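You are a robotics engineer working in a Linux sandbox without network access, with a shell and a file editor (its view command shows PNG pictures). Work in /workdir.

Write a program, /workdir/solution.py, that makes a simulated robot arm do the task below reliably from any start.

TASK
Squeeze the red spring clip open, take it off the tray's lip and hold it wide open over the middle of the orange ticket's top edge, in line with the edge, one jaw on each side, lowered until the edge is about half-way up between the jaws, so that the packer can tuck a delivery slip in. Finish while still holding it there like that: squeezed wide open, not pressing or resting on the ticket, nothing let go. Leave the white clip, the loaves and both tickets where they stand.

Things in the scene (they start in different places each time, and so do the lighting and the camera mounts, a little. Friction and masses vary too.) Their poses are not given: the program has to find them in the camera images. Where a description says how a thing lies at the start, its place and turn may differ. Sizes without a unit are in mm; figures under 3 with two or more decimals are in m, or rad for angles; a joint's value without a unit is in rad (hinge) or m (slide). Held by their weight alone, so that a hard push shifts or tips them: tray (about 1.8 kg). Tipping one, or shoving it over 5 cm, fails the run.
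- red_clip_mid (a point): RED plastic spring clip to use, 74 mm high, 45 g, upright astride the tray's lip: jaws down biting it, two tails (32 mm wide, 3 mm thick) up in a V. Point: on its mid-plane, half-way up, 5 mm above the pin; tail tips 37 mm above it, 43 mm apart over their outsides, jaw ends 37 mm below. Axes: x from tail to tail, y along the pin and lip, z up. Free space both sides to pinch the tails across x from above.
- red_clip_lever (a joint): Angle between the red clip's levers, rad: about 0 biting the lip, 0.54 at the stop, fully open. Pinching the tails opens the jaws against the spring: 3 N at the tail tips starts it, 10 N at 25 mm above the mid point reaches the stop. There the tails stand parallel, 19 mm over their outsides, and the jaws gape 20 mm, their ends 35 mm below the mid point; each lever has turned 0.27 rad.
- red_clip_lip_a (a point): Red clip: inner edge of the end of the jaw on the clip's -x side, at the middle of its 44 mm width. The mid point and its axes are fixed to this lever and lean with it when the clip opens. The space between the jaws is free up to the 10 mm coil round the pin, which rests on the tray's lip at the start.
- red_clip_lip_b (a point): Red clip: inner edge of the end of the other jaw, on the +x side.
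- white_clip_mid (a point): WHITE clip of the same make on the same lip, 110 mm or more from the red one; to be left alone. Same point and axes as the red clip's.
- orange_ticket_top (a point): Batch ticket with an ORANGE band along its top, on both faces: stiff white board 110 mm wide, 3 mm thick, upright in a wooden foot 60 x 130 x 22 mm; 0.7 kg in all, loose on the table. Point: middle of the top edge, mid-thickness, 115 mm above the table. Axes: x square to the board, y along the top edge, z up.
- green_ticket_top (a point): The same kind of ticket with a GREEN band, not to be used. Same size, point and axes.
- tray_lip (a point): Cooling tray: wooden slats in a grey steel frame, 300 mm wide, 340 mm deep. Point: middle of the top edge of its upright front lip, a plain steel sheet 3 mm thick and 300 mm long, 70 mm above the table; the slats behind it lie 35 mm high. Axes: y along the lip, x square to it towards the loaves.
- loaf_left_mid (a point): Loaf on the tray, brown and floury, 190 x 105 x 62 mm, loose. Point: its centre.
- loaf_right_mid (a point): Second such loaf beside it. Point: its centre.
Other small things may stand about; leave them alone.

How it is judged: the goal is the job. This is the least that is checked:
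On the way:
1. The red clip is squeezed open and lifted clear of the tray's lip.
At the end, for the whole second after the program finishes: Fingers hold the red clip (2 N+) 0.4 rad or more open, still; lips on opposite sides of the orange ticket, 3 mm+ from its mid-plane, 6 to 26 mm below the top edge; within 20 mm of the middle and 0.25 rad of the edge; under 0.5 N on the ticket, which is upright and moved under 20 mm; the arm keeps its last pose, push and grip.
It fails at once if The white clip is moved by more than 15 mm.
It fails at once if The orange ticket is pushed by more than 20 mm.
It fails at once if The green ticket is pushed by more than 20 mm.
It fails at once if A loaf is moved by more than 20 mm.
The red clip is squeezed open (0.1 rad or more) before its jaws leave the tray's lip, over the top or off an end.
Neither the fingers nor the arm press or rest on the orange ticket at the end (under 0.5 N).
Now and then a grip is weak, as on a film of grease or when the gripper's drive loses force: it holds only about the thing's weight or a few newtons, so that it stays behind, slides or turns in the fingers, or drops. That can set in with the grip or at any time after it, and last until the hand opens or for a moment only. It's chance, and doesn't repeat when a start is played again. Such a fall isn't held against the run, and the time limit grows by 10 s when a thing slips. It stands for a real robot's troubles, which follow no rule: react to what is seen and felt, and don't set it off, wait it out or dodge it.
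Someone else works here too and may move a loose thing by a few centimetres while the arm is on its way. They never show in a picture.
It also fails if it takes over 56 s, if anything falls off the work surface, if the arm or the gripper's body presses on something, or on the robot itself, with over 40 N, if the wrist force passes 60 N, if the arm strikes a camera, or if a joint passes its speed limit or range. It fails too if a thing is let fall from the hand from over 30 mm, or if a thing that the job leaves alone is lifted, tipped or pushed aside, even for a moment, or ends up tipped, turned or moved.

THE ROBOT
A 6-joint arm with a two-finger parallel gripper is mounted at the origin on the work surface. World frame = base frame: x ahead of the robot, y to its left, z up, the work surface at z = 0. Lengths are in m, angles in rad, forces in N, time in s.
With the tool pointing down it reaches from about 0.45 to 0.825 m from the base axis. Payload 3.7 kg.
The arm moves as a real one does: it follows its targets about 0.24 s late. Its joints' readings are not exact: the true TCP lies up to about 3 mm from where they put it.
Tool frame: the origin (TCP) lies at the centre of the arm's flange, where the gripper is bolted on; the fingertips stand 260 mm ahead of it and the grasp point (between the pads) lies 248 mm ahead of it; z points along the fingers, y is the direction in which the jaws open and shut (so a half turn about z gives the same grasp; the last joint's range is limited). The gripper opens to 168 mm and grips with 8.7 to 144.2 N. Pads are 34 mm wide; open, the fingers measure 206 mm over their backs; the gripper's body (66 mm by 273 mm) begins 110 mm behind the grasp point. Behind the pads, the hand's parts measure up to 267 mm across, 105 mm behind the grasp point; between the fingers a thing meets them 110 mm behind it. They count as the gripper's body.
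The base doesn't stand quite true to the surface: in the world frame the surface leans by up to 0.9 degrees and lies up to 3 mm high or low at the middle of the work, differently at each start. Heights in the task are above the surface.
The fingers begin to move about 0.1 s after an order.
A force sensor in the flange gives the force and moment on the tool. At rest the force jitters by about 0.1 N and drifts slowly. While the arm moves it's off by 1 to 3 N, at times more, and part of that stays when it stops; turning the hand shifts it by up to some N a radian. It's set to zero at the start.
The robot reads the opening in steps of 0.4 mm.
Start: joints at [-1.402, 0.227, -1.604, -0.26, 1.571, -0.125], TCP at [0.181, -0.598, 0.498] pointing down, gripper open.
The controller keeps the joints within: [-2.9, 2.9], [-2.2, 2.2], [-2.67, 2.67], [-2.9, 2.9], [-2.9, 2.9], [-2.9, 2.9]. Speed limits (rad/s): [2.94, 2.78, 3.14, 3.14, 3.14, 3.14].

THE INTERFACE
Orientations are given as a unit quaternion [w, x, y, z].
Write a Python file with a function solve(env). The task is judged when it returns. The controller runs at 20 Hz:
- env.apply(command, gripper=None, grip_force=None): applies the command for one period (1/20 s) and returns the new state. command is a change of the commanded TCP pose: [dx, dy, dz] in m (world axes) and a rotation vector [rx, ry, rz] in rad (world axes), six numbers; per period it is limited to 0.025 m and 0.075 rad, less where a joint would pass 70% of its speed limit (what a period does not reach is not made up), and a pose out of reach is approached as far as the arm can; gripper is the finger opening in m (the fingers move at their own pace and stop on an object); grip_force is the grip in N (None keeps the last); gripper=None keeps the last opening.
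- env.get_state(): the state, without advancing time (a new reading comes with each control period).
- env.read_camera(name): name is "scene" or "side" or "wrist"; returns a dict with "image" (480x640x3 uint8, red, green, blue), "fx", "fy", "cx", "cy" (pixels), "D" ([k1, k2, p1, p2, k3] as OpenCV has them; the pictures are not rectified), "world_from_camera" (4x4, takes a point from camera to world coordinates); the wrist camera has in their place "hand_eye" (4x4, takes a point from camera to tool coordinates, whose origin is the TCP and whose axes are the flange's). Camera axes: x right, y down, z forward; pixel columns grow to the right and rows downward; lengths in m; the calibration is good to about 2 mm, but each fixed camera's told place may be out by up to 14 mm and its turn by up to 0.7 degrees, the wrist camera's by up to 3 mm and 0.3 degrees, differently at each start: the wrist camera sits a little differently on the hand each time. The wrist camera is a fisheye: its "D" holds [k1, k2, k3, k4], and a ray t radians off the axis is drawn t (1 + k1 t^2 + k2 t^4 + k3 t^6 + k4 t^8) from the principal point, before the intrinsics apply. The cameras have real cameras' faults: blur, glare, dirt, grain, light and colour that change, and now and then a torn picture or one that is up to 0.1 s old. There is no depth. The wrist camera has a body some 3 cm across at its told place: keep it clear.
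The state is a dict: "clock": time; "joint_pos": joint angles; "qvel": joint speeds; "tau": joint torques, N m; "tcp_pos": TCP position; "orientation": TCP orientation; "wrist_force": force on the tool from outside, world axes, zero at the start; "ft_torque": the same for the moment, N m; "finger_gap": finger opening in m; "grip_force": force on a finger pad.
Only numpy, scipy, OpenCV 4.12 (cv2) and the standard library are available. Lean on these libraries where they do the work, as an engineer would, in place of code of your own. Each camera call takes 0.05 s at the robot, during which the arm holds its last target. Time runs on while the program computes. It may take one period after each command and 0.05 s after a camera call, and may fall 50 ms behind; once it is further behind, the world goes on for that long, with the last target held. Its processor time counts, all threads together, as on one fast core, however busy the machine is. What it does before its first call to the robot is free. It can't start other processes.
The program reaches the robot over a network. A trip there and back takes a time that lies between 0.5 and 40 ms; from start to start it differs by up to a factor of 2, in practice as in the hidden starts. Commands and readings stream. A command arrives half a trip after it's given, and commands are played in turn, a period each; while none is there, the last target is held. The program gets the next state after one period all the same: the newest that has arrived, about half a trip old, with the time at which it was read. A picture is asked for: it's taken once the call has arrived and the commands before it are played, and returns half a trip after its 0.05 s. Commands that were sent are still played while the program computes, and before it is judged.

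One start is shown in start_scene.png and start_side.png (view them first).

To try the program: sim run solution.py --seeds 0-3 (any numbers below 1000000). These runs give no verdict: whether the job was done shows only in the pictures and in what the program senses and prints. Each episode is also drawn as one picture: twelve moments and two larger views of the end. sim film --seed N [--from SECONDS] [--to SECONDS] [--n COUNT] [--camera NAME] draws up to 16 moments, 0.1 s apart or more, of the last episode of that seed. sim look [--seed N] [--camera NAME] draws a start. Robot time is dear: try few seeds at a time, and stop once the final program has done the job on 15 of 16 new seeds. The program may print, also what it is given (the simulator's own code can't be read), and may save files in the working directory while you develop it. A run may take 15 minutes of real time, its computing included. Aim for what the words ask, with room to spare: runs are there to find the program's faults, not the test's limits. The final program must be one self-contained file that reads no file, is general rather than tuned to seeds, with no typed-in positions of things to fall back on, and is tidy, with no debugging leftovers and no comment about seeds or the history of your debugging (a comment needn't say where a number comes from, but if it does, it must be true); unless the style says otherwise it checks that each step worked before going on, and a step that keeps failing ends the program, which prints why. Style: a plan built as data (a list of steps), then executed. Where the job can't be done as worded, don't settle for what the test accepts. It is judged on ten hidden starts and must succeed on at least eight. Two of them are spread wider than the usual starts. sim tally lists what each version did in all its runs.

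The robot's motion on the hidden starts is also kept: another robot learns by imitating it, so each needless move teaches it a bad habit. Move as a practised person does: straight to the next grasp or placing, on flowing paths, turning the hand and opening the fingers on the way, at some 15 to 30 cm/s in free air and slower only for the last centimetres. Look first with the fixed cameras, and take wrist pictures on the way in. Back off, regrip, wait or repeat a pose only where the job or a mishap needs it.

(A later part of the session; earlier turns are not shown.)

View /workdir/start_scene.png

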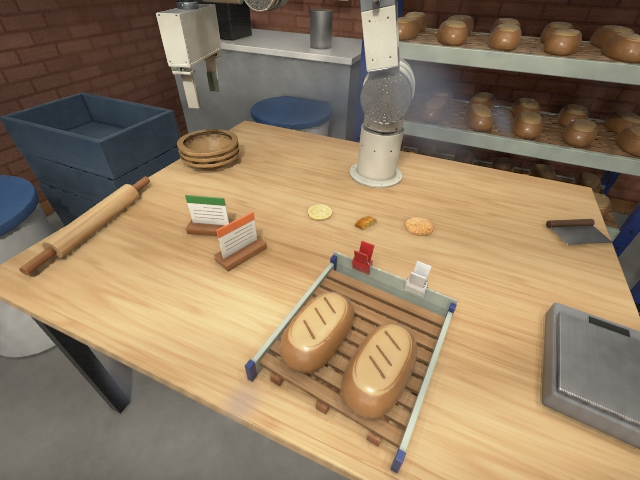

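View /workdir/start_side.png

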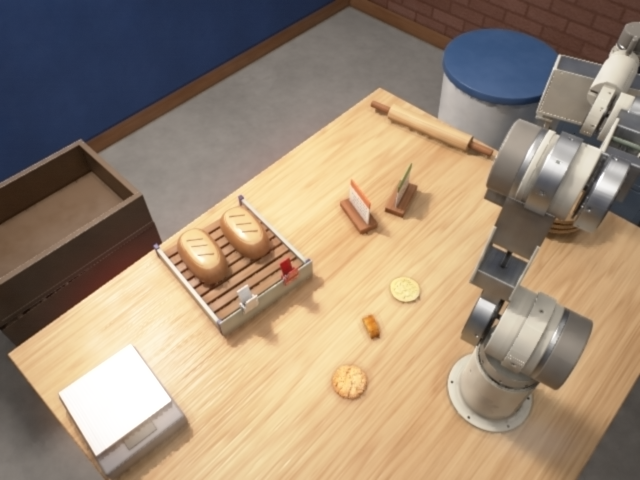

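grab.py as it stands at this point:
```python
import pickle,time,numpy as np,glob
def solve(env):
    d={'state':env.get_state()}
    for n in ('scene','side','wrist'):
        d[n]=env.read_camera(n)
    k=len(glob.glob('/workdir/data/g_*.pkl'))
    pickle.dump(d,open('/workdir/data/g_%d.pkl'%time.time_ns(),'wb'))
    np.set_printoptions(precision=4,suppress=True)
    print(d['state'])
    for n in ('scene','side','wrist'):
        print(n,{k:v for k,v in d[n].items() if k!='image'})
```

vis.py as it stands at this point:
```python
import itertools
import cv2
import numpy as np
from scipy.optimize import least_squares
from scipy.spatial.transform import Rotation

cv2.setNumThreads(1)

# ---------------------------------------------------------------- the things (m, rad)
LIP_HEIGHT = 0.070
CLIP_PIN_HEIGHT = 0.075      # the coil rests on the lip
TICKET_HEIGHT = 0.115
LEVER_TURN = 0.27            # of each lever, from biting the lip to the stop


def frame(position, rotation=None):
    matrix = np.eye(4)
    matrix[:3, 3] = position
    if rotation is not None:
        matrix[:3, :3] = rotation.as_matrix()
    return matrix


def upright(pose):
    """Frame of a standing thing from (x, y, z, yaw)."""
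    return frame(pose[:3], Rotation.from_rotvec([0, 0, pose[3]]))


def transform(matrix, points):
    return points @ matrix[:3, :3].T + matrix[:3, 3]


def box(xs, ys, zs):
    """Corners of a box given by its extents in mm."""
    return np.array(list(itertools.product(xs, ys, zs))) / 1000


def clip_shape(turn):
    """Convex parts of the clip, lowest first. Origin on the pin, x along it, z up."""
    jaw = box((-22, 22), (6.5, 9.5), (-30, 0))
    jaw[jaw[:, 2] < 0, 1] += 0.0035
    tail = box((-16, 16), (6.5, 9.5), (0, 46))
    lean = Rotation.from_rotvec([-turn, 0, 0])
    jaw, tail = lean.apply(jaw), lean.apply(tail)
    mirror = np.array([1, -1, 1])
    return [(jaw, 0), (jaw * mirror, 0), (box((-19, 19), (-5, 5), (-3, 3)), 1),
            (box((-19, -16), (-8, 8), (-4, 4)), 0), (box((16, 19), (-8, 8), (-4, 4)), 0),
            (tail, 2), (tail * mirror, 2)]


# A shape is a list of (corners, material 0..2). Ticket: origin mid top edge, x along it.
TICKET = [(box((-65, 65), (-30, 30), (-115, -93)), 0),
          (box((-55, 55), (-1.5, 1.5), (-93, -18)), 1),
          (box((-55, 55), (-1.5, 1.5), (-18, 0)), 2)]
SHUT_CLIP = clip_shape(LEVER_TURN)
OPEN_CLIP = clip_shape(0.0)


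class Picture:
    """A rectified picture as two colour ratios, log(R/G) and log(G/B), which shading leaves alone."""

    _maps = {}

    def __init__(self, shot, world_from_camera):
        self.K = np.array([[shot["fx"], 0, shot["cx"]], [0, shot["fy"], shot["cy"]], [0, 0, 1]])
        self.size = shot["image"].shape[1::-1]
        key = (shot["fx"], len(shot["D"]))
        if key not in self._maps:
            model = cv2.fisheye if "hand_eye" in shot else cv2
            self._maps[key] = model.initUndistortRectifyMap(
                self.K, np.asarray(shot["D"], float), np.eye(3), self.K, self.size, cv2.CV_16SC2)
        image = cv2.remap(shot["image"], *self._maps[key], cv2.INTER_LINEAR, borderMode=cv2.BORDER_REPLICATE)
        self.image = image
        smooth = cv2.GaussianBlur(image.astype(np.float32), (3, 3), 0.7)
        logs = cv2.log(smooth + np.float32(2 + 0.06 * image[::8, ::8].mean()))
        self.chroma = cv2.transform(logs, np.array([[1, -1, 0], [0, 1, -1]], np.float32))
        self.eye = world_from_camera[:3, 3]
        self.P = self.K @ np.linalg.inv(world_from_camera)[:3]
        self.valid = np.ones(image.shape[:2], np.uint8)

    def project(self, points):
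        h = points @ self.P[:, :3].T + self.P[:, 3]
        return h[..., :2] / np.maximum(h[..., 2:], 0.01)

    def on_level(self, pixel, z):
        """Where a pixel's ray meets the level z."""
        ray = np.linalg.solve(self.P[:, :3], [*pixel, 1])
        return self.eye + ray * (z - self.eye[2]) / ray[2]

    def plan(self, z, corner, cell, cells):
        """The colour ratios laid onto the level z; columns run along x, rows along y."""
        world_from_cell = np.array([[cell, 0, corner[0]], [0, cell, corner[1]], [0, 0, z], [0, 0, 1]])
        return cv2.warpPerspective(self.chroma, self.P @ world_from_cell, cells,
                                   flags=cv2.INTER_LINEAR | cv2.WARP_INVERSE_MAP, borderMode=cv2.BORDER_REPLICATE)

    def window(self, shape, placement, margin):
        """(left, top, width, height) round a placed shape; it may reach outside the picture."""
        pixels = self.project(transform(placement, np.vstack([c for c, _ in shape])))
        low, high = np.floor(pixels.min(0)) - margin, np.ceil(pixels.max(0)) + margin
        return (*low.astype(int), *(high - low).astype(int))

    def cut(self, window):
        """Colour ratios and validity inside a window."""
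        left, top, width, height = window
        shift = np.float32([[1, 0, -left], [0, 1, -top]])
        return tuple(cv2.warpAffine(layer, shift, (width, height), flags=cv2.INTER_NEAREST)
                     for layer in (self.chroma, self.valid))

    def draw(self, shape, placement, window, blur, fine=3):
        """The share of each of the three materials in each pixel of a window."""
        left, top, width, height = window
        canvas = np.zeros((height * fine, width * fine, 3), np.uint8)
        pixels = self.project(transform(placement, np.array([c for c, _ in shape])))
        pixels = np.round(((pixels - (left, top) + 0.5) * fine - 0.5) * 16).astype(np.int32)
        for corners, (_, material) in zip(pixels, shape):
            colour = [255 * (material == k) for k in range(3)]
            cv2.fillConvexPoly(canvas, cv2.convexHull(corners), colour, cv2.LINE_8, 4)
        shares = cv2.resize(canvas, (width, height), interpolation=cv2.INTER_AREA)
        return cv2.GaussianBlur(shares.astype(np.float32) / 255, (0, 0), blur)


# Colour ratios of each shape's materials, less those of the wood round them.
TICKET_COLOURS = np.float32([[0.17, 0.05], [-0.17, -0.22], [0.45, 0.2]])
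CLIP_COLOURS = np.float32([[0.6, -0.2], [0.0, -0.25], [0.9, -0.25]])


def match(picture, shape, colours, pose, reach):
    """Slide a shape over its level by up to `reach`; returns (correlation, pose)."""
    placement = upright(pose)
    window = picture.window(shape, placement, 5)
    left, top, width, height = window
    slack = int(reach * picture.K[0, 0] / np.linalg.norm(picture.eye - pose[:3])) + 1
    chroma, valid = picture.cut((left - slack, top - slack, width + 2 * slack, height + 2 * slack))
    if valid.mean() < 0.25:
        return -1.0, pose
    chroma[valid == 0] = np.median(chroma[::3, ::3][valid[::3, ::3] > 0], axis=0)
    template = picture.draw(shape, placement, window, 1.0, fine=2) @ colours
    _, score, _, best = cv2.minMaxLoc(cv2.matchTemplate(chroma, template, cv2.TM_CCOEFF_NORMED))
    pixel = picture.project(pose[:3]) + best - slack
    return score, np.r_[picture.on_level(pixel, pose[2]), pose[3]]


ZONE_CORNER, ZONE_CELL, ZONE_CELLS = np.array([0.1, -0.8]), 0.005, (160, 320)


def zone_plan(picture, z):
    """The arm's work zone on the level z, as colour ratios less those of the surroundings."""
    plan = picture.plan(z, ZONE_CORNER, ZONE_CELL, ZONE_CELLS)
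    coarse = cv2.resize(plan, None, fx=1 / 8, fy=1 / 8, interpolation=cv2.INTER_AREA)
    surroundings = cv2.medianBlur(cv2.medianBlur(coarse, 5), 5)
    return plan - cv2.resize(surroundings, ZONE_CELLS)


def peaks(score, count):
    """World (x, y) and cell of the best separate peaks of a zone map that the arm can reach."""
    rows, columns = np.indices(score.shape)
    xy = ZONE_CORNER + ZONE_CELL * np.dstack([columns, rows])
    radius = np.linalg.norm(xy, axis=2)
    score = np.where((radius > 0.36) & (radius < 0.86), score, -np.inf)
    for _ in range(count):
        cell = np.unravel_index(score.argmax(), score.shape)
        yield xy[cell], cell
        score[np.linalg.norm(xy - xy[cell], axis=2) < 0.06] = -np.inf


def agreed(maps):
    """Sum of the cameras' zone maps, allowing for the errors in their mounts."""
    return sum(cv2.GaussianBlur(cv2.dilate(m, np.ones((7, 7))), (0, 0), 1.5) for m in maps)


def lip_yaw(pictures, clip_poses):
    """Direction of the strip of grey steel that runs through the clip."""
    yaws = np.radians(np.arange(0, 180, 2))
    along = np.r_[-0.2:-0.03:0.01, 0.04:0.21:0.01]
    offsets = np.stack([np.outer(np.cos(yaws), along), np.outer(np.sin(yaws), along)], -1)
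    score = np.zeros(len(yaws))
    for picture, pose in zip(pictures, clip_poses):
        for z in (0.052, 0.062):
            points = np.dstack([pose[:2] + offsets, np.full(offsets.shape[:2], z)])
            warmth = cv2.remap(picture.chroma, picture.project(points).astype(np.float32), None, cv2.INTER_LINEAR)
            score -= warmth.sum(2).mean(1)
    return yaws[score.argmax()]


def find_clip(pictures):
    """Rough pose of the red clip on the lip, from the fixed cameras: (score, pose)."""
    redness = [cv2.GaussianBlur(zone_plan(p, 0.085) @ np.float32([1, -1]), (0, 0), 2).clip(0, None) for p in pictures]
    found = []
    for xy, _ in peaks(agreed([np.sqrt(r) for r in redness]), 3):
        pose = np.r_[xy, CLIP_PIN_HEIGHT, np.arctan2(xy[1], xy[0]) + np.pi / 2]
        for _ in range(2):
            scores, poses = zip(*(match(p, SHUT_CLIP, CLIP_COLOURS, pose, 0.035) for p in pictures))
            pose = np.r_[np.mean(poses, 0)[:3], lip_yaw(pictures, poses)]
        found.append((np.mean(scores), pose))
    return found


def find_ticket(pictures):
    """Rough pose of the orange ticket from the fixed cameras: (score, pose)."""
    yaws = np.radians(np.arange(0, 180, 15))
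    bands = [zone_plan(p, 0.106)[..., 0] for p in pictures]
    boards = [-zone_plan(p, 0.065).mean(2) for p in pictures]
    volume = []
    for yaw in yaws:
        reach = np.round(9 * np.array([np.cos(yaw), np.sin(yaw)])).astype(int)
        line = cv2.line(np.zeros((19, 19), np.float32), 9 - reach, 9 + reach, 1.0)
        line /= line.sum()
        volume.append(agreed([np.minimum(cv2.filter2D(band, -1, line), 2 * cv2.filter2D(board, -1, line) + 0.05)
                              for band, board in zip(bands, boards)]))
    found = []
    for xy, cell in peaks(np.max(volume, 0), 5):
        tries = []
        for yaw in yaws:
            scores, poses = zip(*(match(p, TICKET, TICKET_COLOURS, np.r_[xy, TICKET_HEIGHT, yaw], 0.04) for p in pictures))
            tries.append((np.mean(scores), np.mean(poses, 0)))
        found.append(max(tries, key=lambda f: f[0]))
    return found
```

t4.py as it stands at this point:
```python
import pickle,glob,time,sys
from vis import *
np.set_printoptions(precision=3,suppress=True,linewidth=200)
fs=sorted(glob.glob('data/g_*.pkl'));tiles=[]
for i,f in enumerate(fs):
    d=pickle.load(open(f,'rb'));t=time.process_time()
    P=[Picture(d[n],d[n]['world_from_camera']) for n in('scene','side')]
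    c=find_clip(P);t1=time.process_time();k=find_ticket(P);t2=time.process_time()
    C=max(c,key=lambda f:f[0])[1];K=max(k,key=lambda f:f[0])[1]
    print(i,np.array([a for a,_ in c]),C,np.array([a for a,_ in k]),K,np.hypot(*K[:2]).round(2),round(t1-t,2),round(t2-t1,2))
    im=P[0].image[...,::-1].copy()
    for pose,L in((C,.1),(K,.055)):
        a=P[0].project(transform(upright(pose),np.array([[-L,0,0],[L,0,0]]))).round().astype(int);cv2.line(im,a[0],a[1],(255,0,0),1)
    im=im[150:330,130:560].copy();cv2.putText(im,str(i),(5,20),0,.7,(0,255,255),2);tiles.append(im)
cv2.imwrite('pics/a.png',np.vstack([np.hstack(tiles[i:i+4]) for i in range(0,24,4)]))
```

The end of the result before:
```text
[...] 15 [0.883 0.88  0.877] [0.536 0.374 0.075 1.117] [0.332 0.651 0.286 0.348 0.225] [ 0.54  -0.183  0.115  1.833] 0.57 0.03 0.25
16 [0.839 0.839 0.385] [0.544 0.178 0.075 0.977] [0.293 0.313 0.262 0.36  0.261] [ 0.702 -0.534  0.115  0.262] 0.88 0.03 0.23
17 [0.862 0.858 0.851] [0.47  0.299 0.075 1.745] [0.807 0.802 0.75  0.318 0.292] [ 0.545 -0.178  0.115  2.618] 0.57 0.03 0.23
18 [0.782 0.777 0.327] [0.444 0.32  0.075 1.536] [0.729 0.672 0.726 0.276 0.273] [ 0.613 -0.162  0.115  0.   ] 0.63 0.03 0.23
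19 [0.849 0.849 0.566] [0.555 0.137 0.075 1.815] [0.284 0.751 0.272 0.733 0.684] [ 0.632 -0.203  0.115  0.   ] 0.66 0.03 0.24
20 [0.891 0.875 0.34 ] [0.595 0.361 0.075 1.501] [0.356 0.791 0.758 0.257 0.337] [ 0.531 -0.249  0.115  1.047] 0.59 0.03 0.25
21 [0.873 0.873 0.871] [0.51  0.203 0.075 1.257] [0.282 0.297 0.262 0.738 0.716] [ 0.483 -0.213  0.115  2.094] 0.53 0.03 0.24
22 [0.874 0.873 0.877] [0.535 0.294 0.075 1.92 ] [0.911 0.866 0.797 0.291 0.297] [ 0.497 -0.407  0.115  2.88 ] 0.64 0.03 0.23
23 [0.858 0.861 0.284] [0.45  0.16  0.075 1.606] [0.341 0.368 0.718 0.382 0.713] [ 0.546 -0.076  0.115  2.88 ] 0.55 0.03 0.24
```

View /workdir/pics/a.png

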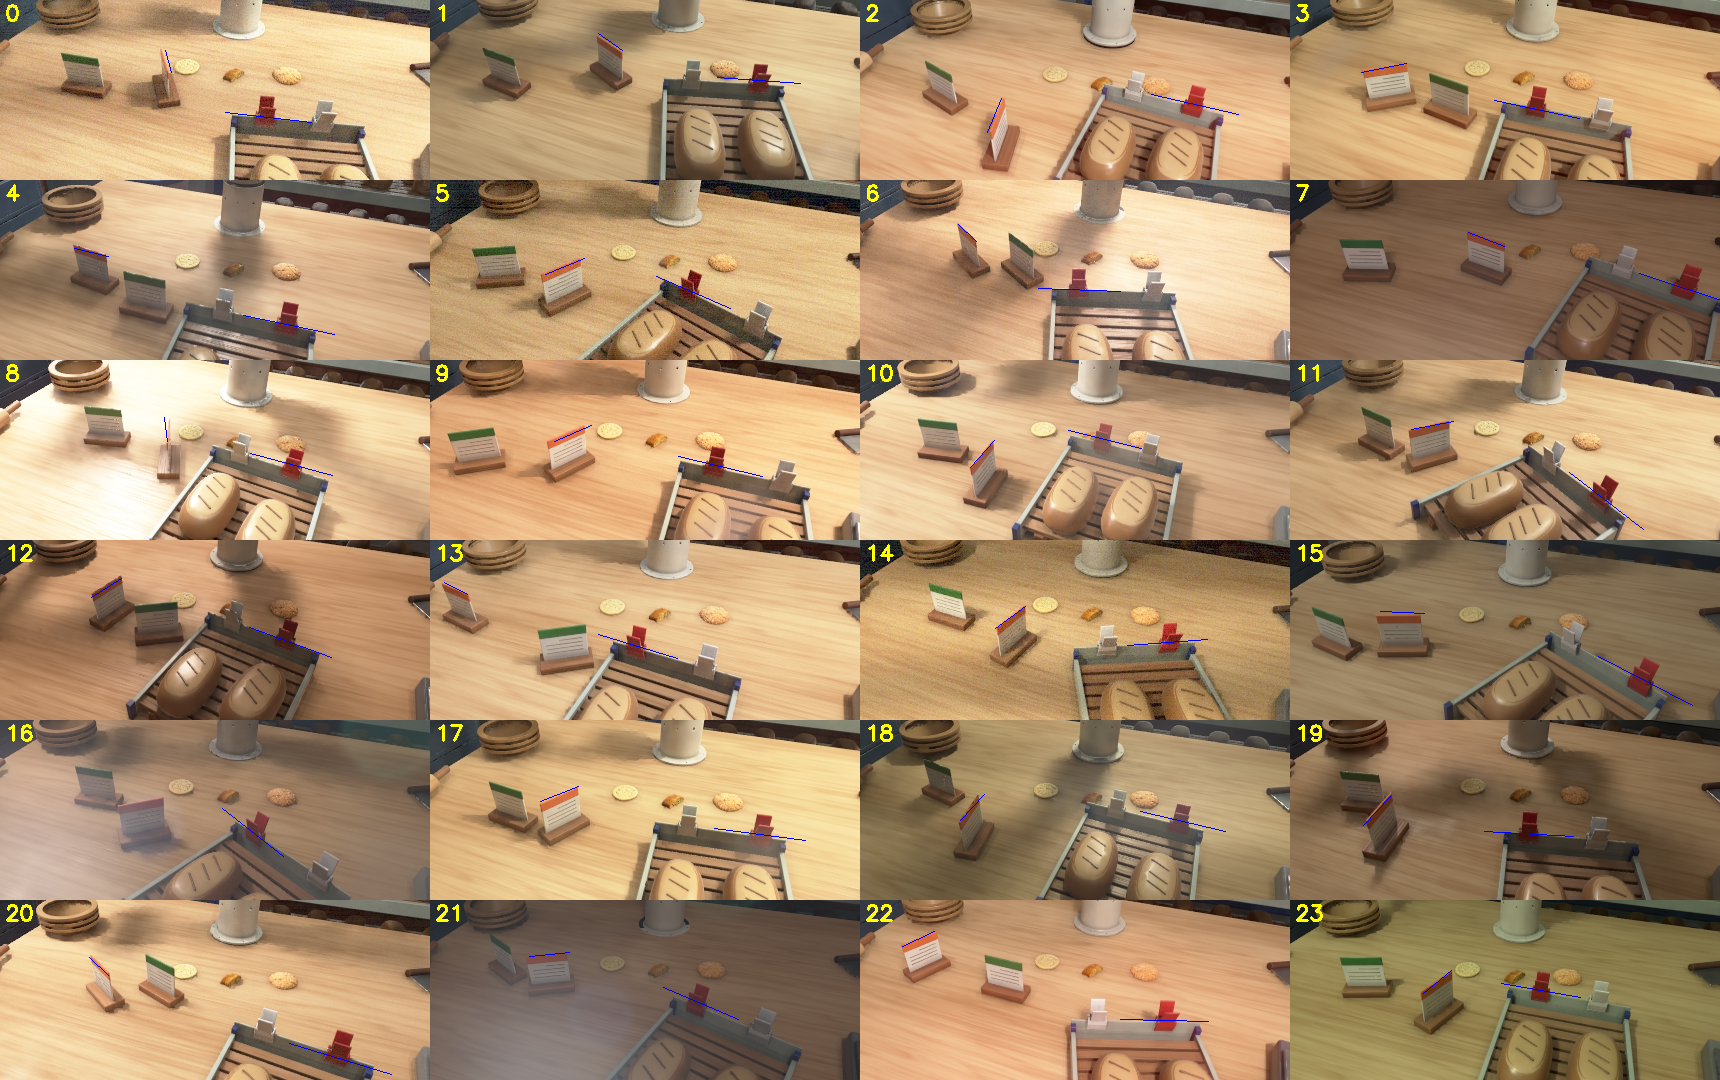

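```bash
cd /workdir; python3 - <<'E'
s=open('vis.py').read()
s=s[:s.index("def find_ticket")]+'''def find_ticket(pictures):
    """Rough pose of the orange ticket from the fixed cameras: (score, pose)."""
    yaws = np.radians(np.arange(0, 180, 15))
    layers = []
    for picture in pictures:
        foot, board, band = (zone_plan(picture, z) for z in (0.015, 0.065, 0.106))
        contrast = np.sqrt(cv2.GaussianBlur((board ** 2).sum(2), (0, 0), 8) + 0.02 ** 2)
        layers.append([layer / contrast for layer in (foot[..., 0], -board.mean(2), band[..., 0])])
    volume = []
    for yaw in yaws:
        reach = np.round(9 * np.array([np.cos(yaw), np.sin(yaw)])).astype(int)
        line = cv2.line(np.zeros((19, 19), np.float32), 9 - reach, 9 + reach, 1.0)
        line /= line.sum()
        volume.append(agreed([sum(cv2.filter2D(layer, -1, line).clip(None, 1.0) for layer in view) for view in layers]))
    found = []
    for xy, cell in peaks(np.max(volume, 0), 5):
        tries = []
        for yaw in yaws:
            scores, poses = zip(*(match(p, TICKET, TICKET_COLOURS, np.r_[xy, TICKET_HEIGHT, yaw], 0.04) for p in pictures))
            tries.append((np.mean(scores), np.mean(poses, 0)))
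        found.append(max(tries, key=lambda f: f[0]))
    return found
'''
open('vis.py','w').write(s)
E
OMP_NUM_THREADS=1 python3 t4.py | cut -d']' -f3-; python3 - <<'E'
import pickle,glob
from vis import *
d=pickle.load(open(sorted(glob.glob('data/g_*.pkl'))[16],'rb'))
P=[Picture(d[n],d[n]['world_from_camera']) for n in('scene','side')]
for y in range(0,180,15):print(y,[match(p,TICKET,TICKET_COLOURS,np.r_[.55,-.09,.115,np.radians(y)],.05) for p in P])
E
```

```text
 [0.791 0.763 0.665 0.317 0.311] [ 0.447 -0.099  0.115  0.524] 0.46 0.03 0.28
 [0.908 0.747 0.908 0.239 0.317] [ 0.421 -0.096  0.115  1.047] 0.43 0.03 0.29
 [0.918 0.819 0.905 0.308 0.343] [ 0.672 -0.089  0.115  0.262] 0.68 0.03 0.29
 [0.79  0.286 0.269 0.707 0.29 ] [ 0.568 -0.23   0.115  2.356] 0.61 0.03 0.29
 [0.818 0.818 0.208 0.665 0.287] [ 0.513 -0.299  0.115  1.571] 0.59 0.03 0.27
 [0.817 0.722 0.765 0.344 0.398] [ 0.591 -0.151  0.115  2.618] 0.61 0.03 0.28
 [0.751 0.757 0.582 0.33  0.34 ] [ 0.486 -0.275  0.115  1.047] 0.56 0.03 0.28
 [0.809 0.755 0.743 0.427 0.28 ] [ 0.441 -0.023  0.115  1.309] 0.44 0.03 0.28
 [0.634 0.621 0.185 0.316 0.226] [ 0.499 -0.095  0.115  0.524] 0.51 0.03 0.27
 [0.882 0.869 0.669 0.316 0.338] [ 0.508 -0.108  0.115  2.618] 0.52 0.03 0.28
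 [0.854 0.879 0.703 0.333 0.201] [ 0.633 -0.116  0.115  0.   ] 0.64 0.03 0.29
 [0.718 0.699 0.577 0.344 0.263] [ 0.531 -0.15   0.115  2.356] 0.55 0.03 0.29
 [0.871 0.84  0.837 0.292 0.211] [ 0.482 -0.261  0.115  2.88 ] 0.55 0.03 0.27
 [0.857 0.861 0.682 0.295 0.269] [ 0.528 -0.46   0.115  1.309] 0.7 0.03 0.28
 [0.319 0.347 0.593 0.326 0.308] [ 0.549 -0.08   0.115  2.88 ] 0.56 0.03 0.3
 [0.648 0.645 0.308 0.329 0.425] [ 0.54  -0.184  0.115  1.833] 0.57 0.03 0.29
 [0.431 0.341 0.355 0.329 0.318] [0.794 0.139 0.115 2.618] 0.81 0.03 0.28
 [ 0.8    0.786  0.318  0.741 -0.257] [ 0.548 -0.179  0.115  2.618] 0.58 0.03 0.27
 [0.718 0.742 0.553 0.121 0.335] [ 0.613 -0.162  0.115  0.   ] 0.63 0.03 0.28
 [0.745 0.748 0.261 0.615 0.281] [ 0.631 -0.203  0.115  0.   ] 0.66 0.03 0.28
 [0.783 0.798 0.642 0.356 0.217] [ 0.53  -0.251  0.115  1.047] 0.59 0.03 0.27
 [0.73  0.737 0.217 0.273 0.559] [ 0.484 -0.212  0.115  2.094] 0.53 0.03 0.27
 [0.91  0.907 0.834 0.295 0.283] [ 0.494 -0.406  0.115  2.88 ] 0.64 0.03 0.28
 [0.722 0.706 0.386 0.612 0.283] [ 0.545 -0.075  0.115  2.88 ] 0.55 0.03 0.28
0 [(0.13620993494987488, array([ 0.59046934, -0.05123063,  0.115     ,  0.        ])), (0.15195496380329132, array([ 0.58850021, -0.07092201,  0.115     ,  0.        ]))]
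15 [(0.08525778353214264, array([ 0.60551184, -0.00905929,  0.115     ,  0.26179939])), (0.12482309341430664, array([ 0.58566411, -0.06354629,  0.115     ,  0.26179939]))]
30 [(0.012143205851316452, array([ 0.48421284, -0.18592295,  0.115     ,  0.52359878])), (0.11597408354282379, array([ 0.55350478, -0.07714406,  0.115     ,  0.52359878]))]
45 [(0.12705720961093903, array([ 0.6356691 , -0.0860322 ,  0.115     ,  0.78539816])), (0.11535310000181198, array([ 0.5514361 , -0.07896367,  0.115     ,  0.78539816]))]
60 [(0.17519021034240723, array([ 0.63241302, -0.07772144,  0.115     ,  1.04719755])), (0.12024223059415817, array([ 0.55      , -0.09      ,  0.115     ,  1.04719755]))]
75 [(0.19460342824459076, array([ 0.58150997, -0.10295131,  0.115     ,  1.30899694])), (0.14091339707374573, array([ 0.57142892, -0.05166234,  0.115     ,  1.30899694]))]
90 [(0.2527497708797455, array([ 0.5807272 , -0.09006568,  0.115     ,  1.57079633])), (0.1584252566099167, array([ 0.57283164, -0.06992031,  0.115     ,  1.57079633]))]
105 [(0.33839714527130127, array([ 0.58516426, -0.07982409,  0.115     ,  1.83259571])), (0.23684118688106537, array([ 0.57113076, -0.10611516,  0.115     ,  1.83259571]))]
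120 [(0.3950684070587158, array([ 0.58516426, -0.07982409,  0.115     ,  2.0943951 ])), (0.49963605403900146, array([ 0.57779273, -0.10527907,  0.115     ,  2.0943951 ]))]
135 [(0.3766399919986725, array([ 0.58430946, -0.07764729,  0.115     ,  2.35619449])), (0.5656516551971436, array([ 0.58199823, -0.10158272,  0.115     ,  2.35619449]))]
150 [(0.2945811450481415, array([ 0.58345459, -0.07547031,  0.115     ,  2.61799388])), (0.2545851469039917, array([ 0.59002618, -0.08950611,  0.115     ,  2.61799388]))]
165 [(0.21345087885856628, array([ 0.58003441, -0.06676063,  0.115     ,  2.87979327])), (0.18310432136058807, array([ 0.59135427, -0.07834445,  0.115     ,  2.87979327]))]
```

```bash
cd /workdir; sim run grab.py --seeds 24-63 | grep -c ran; python3 - <<'E'
import pickle,glob
from vis import *
fs=sorted(glob.glob('data/g_*.pkl'));rows=[]
for i,xy in((16,(.58,-.09)),(14,(.549,-.08)),(8,(.5,-.095)),(15,(.54,-.184))):
  d=pickle.load(open(fs[i],'rb'));r=[]
  for n in('scene','side'):
    p=Picture(d[n],d[n]['world_from_camera']);u,v=p.project(np.r_[xy,.06]).astype(int)
    im=p.image[v-45:v+45,u-45:u+45,::-1];c=p.chroma[v-45:v+45,u-45:u+45];c=c-np.median(c,(0,1))
    r+=[im]+[cv2.cvtColor((128+c[...,k]*400).clip(0,255).astype(np.uint8),cv2.COLOR_GRAY2BGR) for k in(0,1)]
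  rows.append(np.hstack(r))
cv2.imwrite('pics/a.png',cv2.resize(np.vstack(rows),None,fx=3,fy=3))
E
```

View /workdir/pics/a.png

```text
40
```

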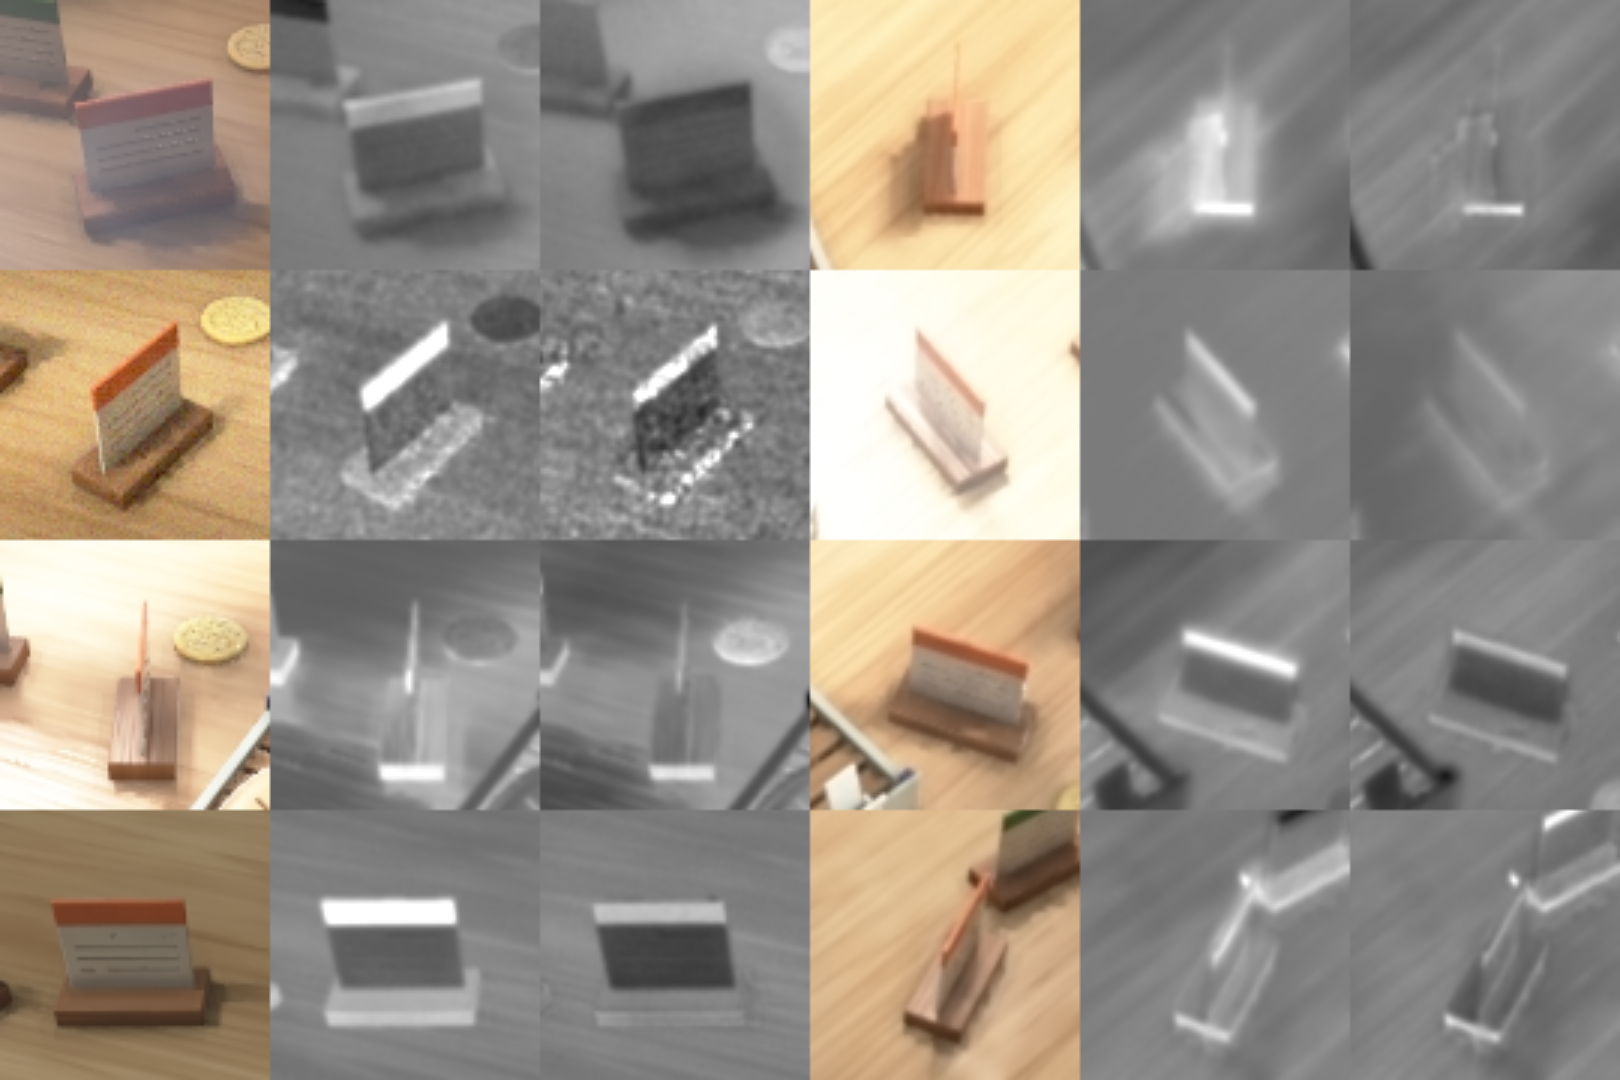

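```bash
cd /workdir; python3 - <<'E'
s=open('vis.py').read()
a=s.index("# Colour ratios of each shape's");b=s.index("ZONE_CORNER, ZONE_CELL")
s=s[:a]+'''# log(R/G) of each shape's materials, less that of the wood round them.
TICKET_COLOURS = np.float32([0.13, -0.17, 0.45])
CLIP_COLOURS = np.float32([0.6, -0.1, 0.9])


def detail(layer, scale):
    """A layer less its slow changes, which come from haze and glare."""
    return layer - cv2.blur(layer, (scale, scale), borderType=cv2.BORDER_REPLICATE)


def match(picture, shape, colours, pose, reach):
    """Slide a shape over its level by up to `reach`; returns (correlation, pose)."""
    placement = upright(pose)
    window = picture.window(shape, placement, 5)
    left, top, width, height = window
    pixels_per_m = picture.K[0, 0] / np.linalg.norm(picture.eye - pose[:3])
    slack, scale = int(reach * pixels_per_m) + 1, int(0.03 * pixels_per_m) * 2 + 1
    chroma, valid = picture.cut((left - slack, top - slack, width + 2 * slack, height + 2 * slack))
    red = chroma[...,0].copy()
    if valid.mean() < 0.25:
        return -1.0, pose
    red[valid == 0] = np.median(red[::3, ::3][valid[::3, ::3] > 0])
    template = picture.draw(shape, placement, window, 1.0, fine=2) @ colours
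    _, score, _, best = cv2.minMaxLoc(cv2.matchTemplate(detail(red, scale), detail(template, scale), cv2.TM_CCOEFF_NORMED))
    pixel = picture.project(pose[:3]) + best - slack
    return score, np.r_[picture.on_level(pixel, pose[2]), pose[3]]


'''+s[b:]
s=s.replace("(zone_plan(picture, z) for z in (0.015","(zone_plan(picture, z)[..., 0] for z in (0.015").replace("(board ** 2).sum(2)","board ** 2").replace("(foot[..., 0], -board.mean(2), band[..., 0])","(foot, -board, band)")
open('vis.py','w').write(s)
s=open('t4.py').read()
s=s.replace("print(i,np.array([a for a,_ in c]),C,np.array([a for a,_ in k]),K","print(i,np.array([a for a,_ in c]),C,np.array([a for a,_ in k]),round(max([a for a,p in k if np.hypot(*(p-K)[:2])>.07]+[0]),2),K").replace("range(0,24,4)","range(24,64,5)").replace("i:i+4","i:i+5").replace("130:560","130:530")
open('t4.py','w').write(s)
E
OMP_NUM_THREADS=1 python3 t4.py
```

View /workdir/pics/a.png

```text
0 [ 0.866  0.87  -1.   ] [0.528 0.189 0.075 1.78 ] [0.835 0.787 0.312 0.716 0.357] 0.36 [ 0.45  -0.098  0.115  0.524] 0.46 0.03 0.22
1 [0.823 0.821 0.276] [0.398 0.299 0.075 1.815] [0.939 0.775 0.939 0.342 0.31 ] 0.34 [ 0.419 -0.096  0.115  1.047] 0.43 0.03 0.22
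2 [0.855 0.852 0.555] [0.418 0.312 0.075 1.571] [0.937 0.803 0.348 0.873 0.342] 0.35 [ 0.67  -0.088  0.115  0.262] 0.68 0.03 0.24
3 [ 0.861  0.221 -1.   ] [0.514 0.148 0.075 1.676] [0.367 0.783 0.419 0.691 0.324] 0.42 [ 0.569 -0.23   0.115  2.356] 0.61 0.03 0.24
4 [0.845 0.845 0.849] [0.556 0.245 0.075 1.676] [0.872 0.866 0.333 0.716 0.338] 0.34 [ 0.514 -0.298  0.115  1.571] 0.59 0.03 0.23
5 [0.811 0.809 0.608] [0.512 0.154 0.075 1.326] [0.836 0.778 0.351 0.334 0.324] 0.35 [ 0.592 -0.151  0.115  2.618] 0.61 0.03 0.23
6 [0.832 0.833 0.318] [0.55  0.083 0.075 1.92 ] [0.847 0.834 0.694 0.34  0.394] 0.39 [ 0.488 -0.27   0.115  1.047] 0.56 0.03 0.23
7 [0.892 0.342 0.295] [0.419 0.452 0.075 1.361] [0.895 0.887 0.248 0.444 0.395] 0.44 [ 0.44  -0.025  0.115  1.309] 0.44 0.03 0.23
8 [0.875 0.65  0.689] [0.474 0.226 0.075 1.536] [0.291 0.265 0.265 0.282 0.232] 0.28 [ 0.141 -0.575  0.115  1.833] 0.59 0.03 0.22
9 [0.87  0.864 0.612] [0.453 0.255 0.075 1.571] [0.943 0.926 0.677 0.26  0.361] 0.36 [ 0.51  -0.109  0.115  2.618] 0.52 0.03 0.22
10 [0.789 0.319 0.801] [0.429 0.123 0.075 1.501] [0.899 0.791 0.902 0.358 0.329] 0.36 [ 0.632 -0.115  0.115  0.   ] 0.64 0.03 0.24
11 [0.876 0.888 0.871] [0.571 0.289 0.075 0.942] [0.821 0.809 0.644 0.309 0.222] 0.31 [ 0.531 -0.15   0.115  2.356] 0.55 0.03 0.23
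12 [0.853 0.856 0.301] [0.492 0.233 0.075 1.431] [0.904 0.865 0.29  0.832 0.23 ] 0.29 [ 0.482 -0.261  0.115  2.88 ] 0.55 0.03 0.22
13 [ 0.878  0.877 -1.   ] [0.545 0.066 0.075 1.431] [0.895 0.695 0.9   0.289 0.331] 0.33 [ 0.528 -0.46   0.115  1.309] 0.7 0.03 0.23
14 [ 0.846 -1.     0.839] [0.451 0.293 0.075 2.059] [0.388 0.358 0.34  0.352 0.365] 0.36 [0.656 0.454 0.115 0.524] 0.8 0.03 0.25
15 [0.838 0.811 0.637] [0.536 0.374 0.075 1.117] [0.717 0.235 0.716 0.353 0.2  ] 0.35 [ 0.541 -0.189  0.115  1.833] 0.57 0.03 0.24
16 [0.863 0.854 0.423] [0.545 0.179 0.075 0.977] [0.312 0.477 0.496 0.498 0.376] 0.5 [ 0.544 -0.549  0.115  0.   ] 0.77 0.03 0.23
17 [0.86  0.861 0.624] [0.47  0.301 0.075 1.745] [0.879 0.86  0.783 0.278 0.354] 0.35 [ 0.547 -0.178  0.115  2.618] 0.58 0.03 0.23
18 [0.838 0.842 0.303] [0.443 0.322 0.075 1.536] [0.811 0.827 0.713 0.341 0.341] 0.34 [ 0.614 -0.162  0.115  0.   ] 0.63 0.03 0.23
19 [0.829 0.828 0.689] [0.556 0.137 0.075 1.78 ] [0.83  0.306 0.77  0.305 0.407] 0.41 [ 0.631 -0.204  0.115  0.   ] 0.66 0.03 0.22
20 [0.879 0.836 0.333] [0.593 0.362 0.075 1.571] [0.849 0.43  0.828 0.428 0.298] 0.43 [ 0.53  -0.25   0.115  1.047] 0.59 0.03 0.22
21 [0.883 0.875 0.87 ] [0.51  0.203 0.075 1.222] [0.821 0.258 0.253 0.448 0.764] 0.45 [ 0.482 -0.212  0.115  2.094] 0.53 0.03 0.22
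22 [0.838 0.835 0.841] [0.532 0.295 0.075 1.955] [0.868 0.813 0.705 0.458 0.25 ] 0.46 [ 0.496 -0.407  0.115  2.88 ] 0.64 0.03 0.22
23 [0.851 0.857 0.328] [0.449 0.161 0.075 1.571] [0.83  0.46  0.268 0.827 0.306] 0.46 [ 0.547 -0.076  0.115  2.88 ] 0.55 0.03 0.22
24 [0.848 0.563 0.603] [0.413 0.122 0.075 1.152] [0.781 0.799 0.383 0.448 0.447] 0.45 [ 0.491 -0.247  0.115  1.309] 0.55 0.03 0.22
25 [0.857 0.853 0.567] [0.466 0.33  0.075 1.292] [0.664 0.249 0.325 0.392 0.453] 0.45 [ 0.599 -0.224  0.115  2.356] 0.64 0.03 0.22
26 [0.739 0.735 0.669] [0.55  0.305 0.075 1.92 ] [0.332 0.742 0.325 0.317 0.647] 0.33 [ 0.439 -0.282  0.115  1.833] 0.52 0.03 0.21
27 [0.861 0.846 0.552] [0.414 0.234 0.075 1.361] [0.858 0.84  0.367 0.381 0.362] 0.38 [ 0.498 -0.154  0.115  0.524] 0.52 0.03 0.21
28 [0.848 0.831 0.305] [0.469 0.358 0.075 1.152] [0.897 0.746 0.801 0.469 0.264] 0.47 [ 0.588 -0.204  0.115  2.618] 0.62 0.03 0.21
29 [0.827 0.828 0.307] [0.424 0.209 0.075 1.745] [0.265 0.21  0.682 0.222 0.285] 0.28 [ 0.63  -0.301  0.115  2.356] 0.7 0.03 0.21
30 [0.88  0.881 0.876] [0.449 0.154 0.075 1.222] [0.737 0.369 0.74  0.39  0.33 ] 0.39 [ 0.414 -0.188  0.115  2.618] 0.45 0.03 0.22
31 [0.91  0.91  0.653] [0.485 0.166 0.075 1.152] [0.824 0.378 0.761 0.425 0.473] 0.47 [ 0.585 -0.31   0.115  2.356] 0.66 0.03 0.21
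32 [ 0.895  0.899 -1.   ] [0.408 0.268 0.075 1.71 ] [0.878 0.773 0.371 0.817 0.195] 0.37 [ 0.434 -0.124  0.115  1.047] 0.45 0.03 0.22
33 [0.867 0.841 0.863] [0.444 0.146 0.075 1.85 ] [0.87  0.818 0.759 0.268 0.354] 0.35 [ 0.58  -0.317  0.115  2.618] 0.66 0.03 0.21
34 [0.884 0.88  0.855] [0.587 0.374 0.075 1.396] [0.905 0.843 0.803 0.429 0.412] 0.43 [ 0.651 -0.079  0.115  0.262] 0.66 0.03 0.22
35 [0.863 0.867 0.681] [0.449 0.292 0.075 1.71 ] [0.788 0.772 0.663 0.242 0.381] 0.38 [ 0.529 -0.016  0.115  0.524] 0.53 0.03 0.22
36 [0.862 0.855 0.856] [0.43  0.125 0.075 1.501] [0.806 0.437 0.732 0.319 0.255] 0.44 [ 0.505 -0.282  0.115  2.356] 0.58 0.03 0.22
37 [0.809 0.81  0.644] [0.391 0.214 0.075 2.059] [0.885 0.885 0.456 0.339 0.386] 0.46 [ 0.601 -0.35   0.115  1.047] 0.69 0.03 0.23
38 [0.829 0.822 0.316] [0.399 0.238 0.075 1.99 ] [0.882 0.885 0.44  0.368 0.326] 0.44 [ 0.561 -0.262  0.115  0.262] 0.62 0.03 0.24
39 [0.853 0.833 0.748] [0.511 0.228 0.075 1.641] [0.873 0.725 0.881 0.45  0.418] 0.45 [ 0.484 -0.165  0.115  2.88 ] 0.51 0.03 0.23
40 [0.888 0.665 0.889] [0.488 0.198 0.075 1.187] [0.917 0.827 0.82  0.32  0.324] 0.32 [ 0.464 -0.177  0.115  2.618] 0.5 0.03 0.23
41 [0.869 0.863 0.618] [0.588 0.117 0.075 2.094] [0.905 0.844 0.787 0.452 0.42 ] 0.45 [ 0.464 -0.388  0.115  0.262] 0.61 0.03 0.22
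42 [0.885 0.877 0.382] [0.525 0.321 0.075 1.501] [0.877 0.86  0.291 0.449 0.297] 0.45 [ 0.437 -0.108  0.115  0.   ] 0.45 0.03 0.22
43 [0.856 0.853 0.544] [0.522 0.279 0.075 1.466] [0.929 0.305 0.924 0.309 0.743] 0.31 [ 0.562 -0.128  0.115  0.785] 0.58 0.03 0.23
44 [0.837 0.834 0.412] [0.476 0.095 0.075 1.466] [0.863 0.277 0.842 0.226 0.244] 0.28 [ 0.635 -0.281  0.115  1.571] 0.69 0.03 0.22
45 [0.832 0.826 0.389] [0.487 0.193 0.075 1.571] [0.805 0.812 0.271 0.27  0.593] 0.27 [ 0.425 -0.203  0.115  1.571] 0.47 0.03 0.22
46 [0.846 0.844 0.48 ] [0.544 0.194 0.075 1.326] [0.904 0.835 0.369 0.849 0.217] 0.37 [ 0.54  -0.228  0.115  1.833] 0.59 0.03 0.22
47 [0.867 0.672 0.579] [0.567 0.183 0.075 1.536] [0.909 0.289 0.314 0.339 0.798] 0.34 [ 0.571 -0.017  0.115  1.833] 0.57 0.03 0.23
48 [0.849 0.844 0.536] [0.538 0.331 0.075 1.606] [0.817 0.747 0.676 0.307 0.305] 0.31 [ 0.496 -0.157  0.115  1.833] 0.52 0.03 0.22
49 [ 0.846  0.848 -1.   ] [0.447 0.172 0.075 1.745] [0.858 0.837 0.374 0.366 0.394] 0.39 [ 0.625 -0.143  0.115  2.618] 0.64 0.03 0.23
50 [0.887 0.827 0.894] [0.496 0.158 0.075 1.117] [0.926 0.928 0.759 0.224 0.249] 0.25 [ 0.517 -0.311  0.115  1.309] 0.6 0.03 0.21
51 [0.869 0.869 0.712] [0.45  0.313 0.075 1.71 ] [0.29  0.287 0.77  0.369 0.205] 0.37 [ 0.487 -0.239  0.115  0.524] 0.54 0.03 0.21
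52 [0.9   0.864 0.306] [0.537 0.278 0.075 1.466] [0.855 0.353 0.824 0.339 0.271] 0.35 [ 0.519 -0.34   0.115  2.618] 0.62 0.03 0.22
53 [0.882 0.89  0.866] [0.57  0.172 0.075 1.71 ] [0.304 0.24  0.396 0.385 0.681] 0.4 [ 0.607 -0.308  0.115  2.094] 0.68 0.03 0.22
54 [0.88  0.881 0.79 ] [0.564 0.338 0.075 1.466] [0.836 0.724 0.671 0.364 0.382] 0.38 [ 0.586 -0.256  0.115  2.618] 0.64 0.03 0.23
55 [0.865 0.859 0.729] [0.501 0.236 0.075 1.606] [0.701 0.236 0.274 0.395 0.29 ] 0.4 [ 0.444 -0.274  0.115  0.524] 0.52 0.03 0.24
56 [0.572 0.271 0.569] [0.569 0.248 0.075 1.641] [0.775 0.294 0.366 0.295 0.774] 0.37 [ 0.484 -0.061  0.115  1.571] 0.49 0.03 0.23
57 [0.855 0.855 0.597] [0.533 0.062 0.075 1.536] [0.822 0.814 0.348 0.269 0.329] 0.35 [ 0.581 -0.434  0.115  1.047] 0.73 0.03 0.23
58 [0.892 0.895 0.226] [0.59  0.266 0.075 1.431] [0.883 0.84  0.367 0.304 0.201] 0.37 [ 0.517 -0.184  0.115  1.309] 0.55 0.03 0.23
59 [0.859 0.867 0.849] [0.47  0.13  0.075 1.152] [0.893 0.856 0.769 0.38  0.422] 0.42 [ 0.426 -0.501  0.115  2.88 ] 0.66 0.03 0.22
60 [0.861 0.576 0.334] [ 0.456 -0.014  0.075  1.815] [0.372 0.658 0.351 0.544 0.456] 0.46 [ 0.438 -0.151  0.115  2.094] 0.46 0.03 0.22
61 [0.907 0.893 0.605] [0.447 0.347 0.075 1.536] [0.794 0.418 0.786 0.336 0.303] 0.42 [ 0.46  -0.332  0.115  2.094] 0.57 0.03 0.23
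62 [0.849 0.839 0.845] [0.524 0.095 0.075 1.745] [0.937 0.92  0.364 0.774 0.402] 0.4 [ 0.501 -0.266  0.115  1.047] 0.57 0.03 0.23
63 [0.856 0.857 0.684] [0.527 0.21  0.075 1.501] [0.775 0.741 0.631 0.341 0.413] 0.41 [ 0.393 -0.206  0.115  1.571] 0.44 0.03 0.24
```

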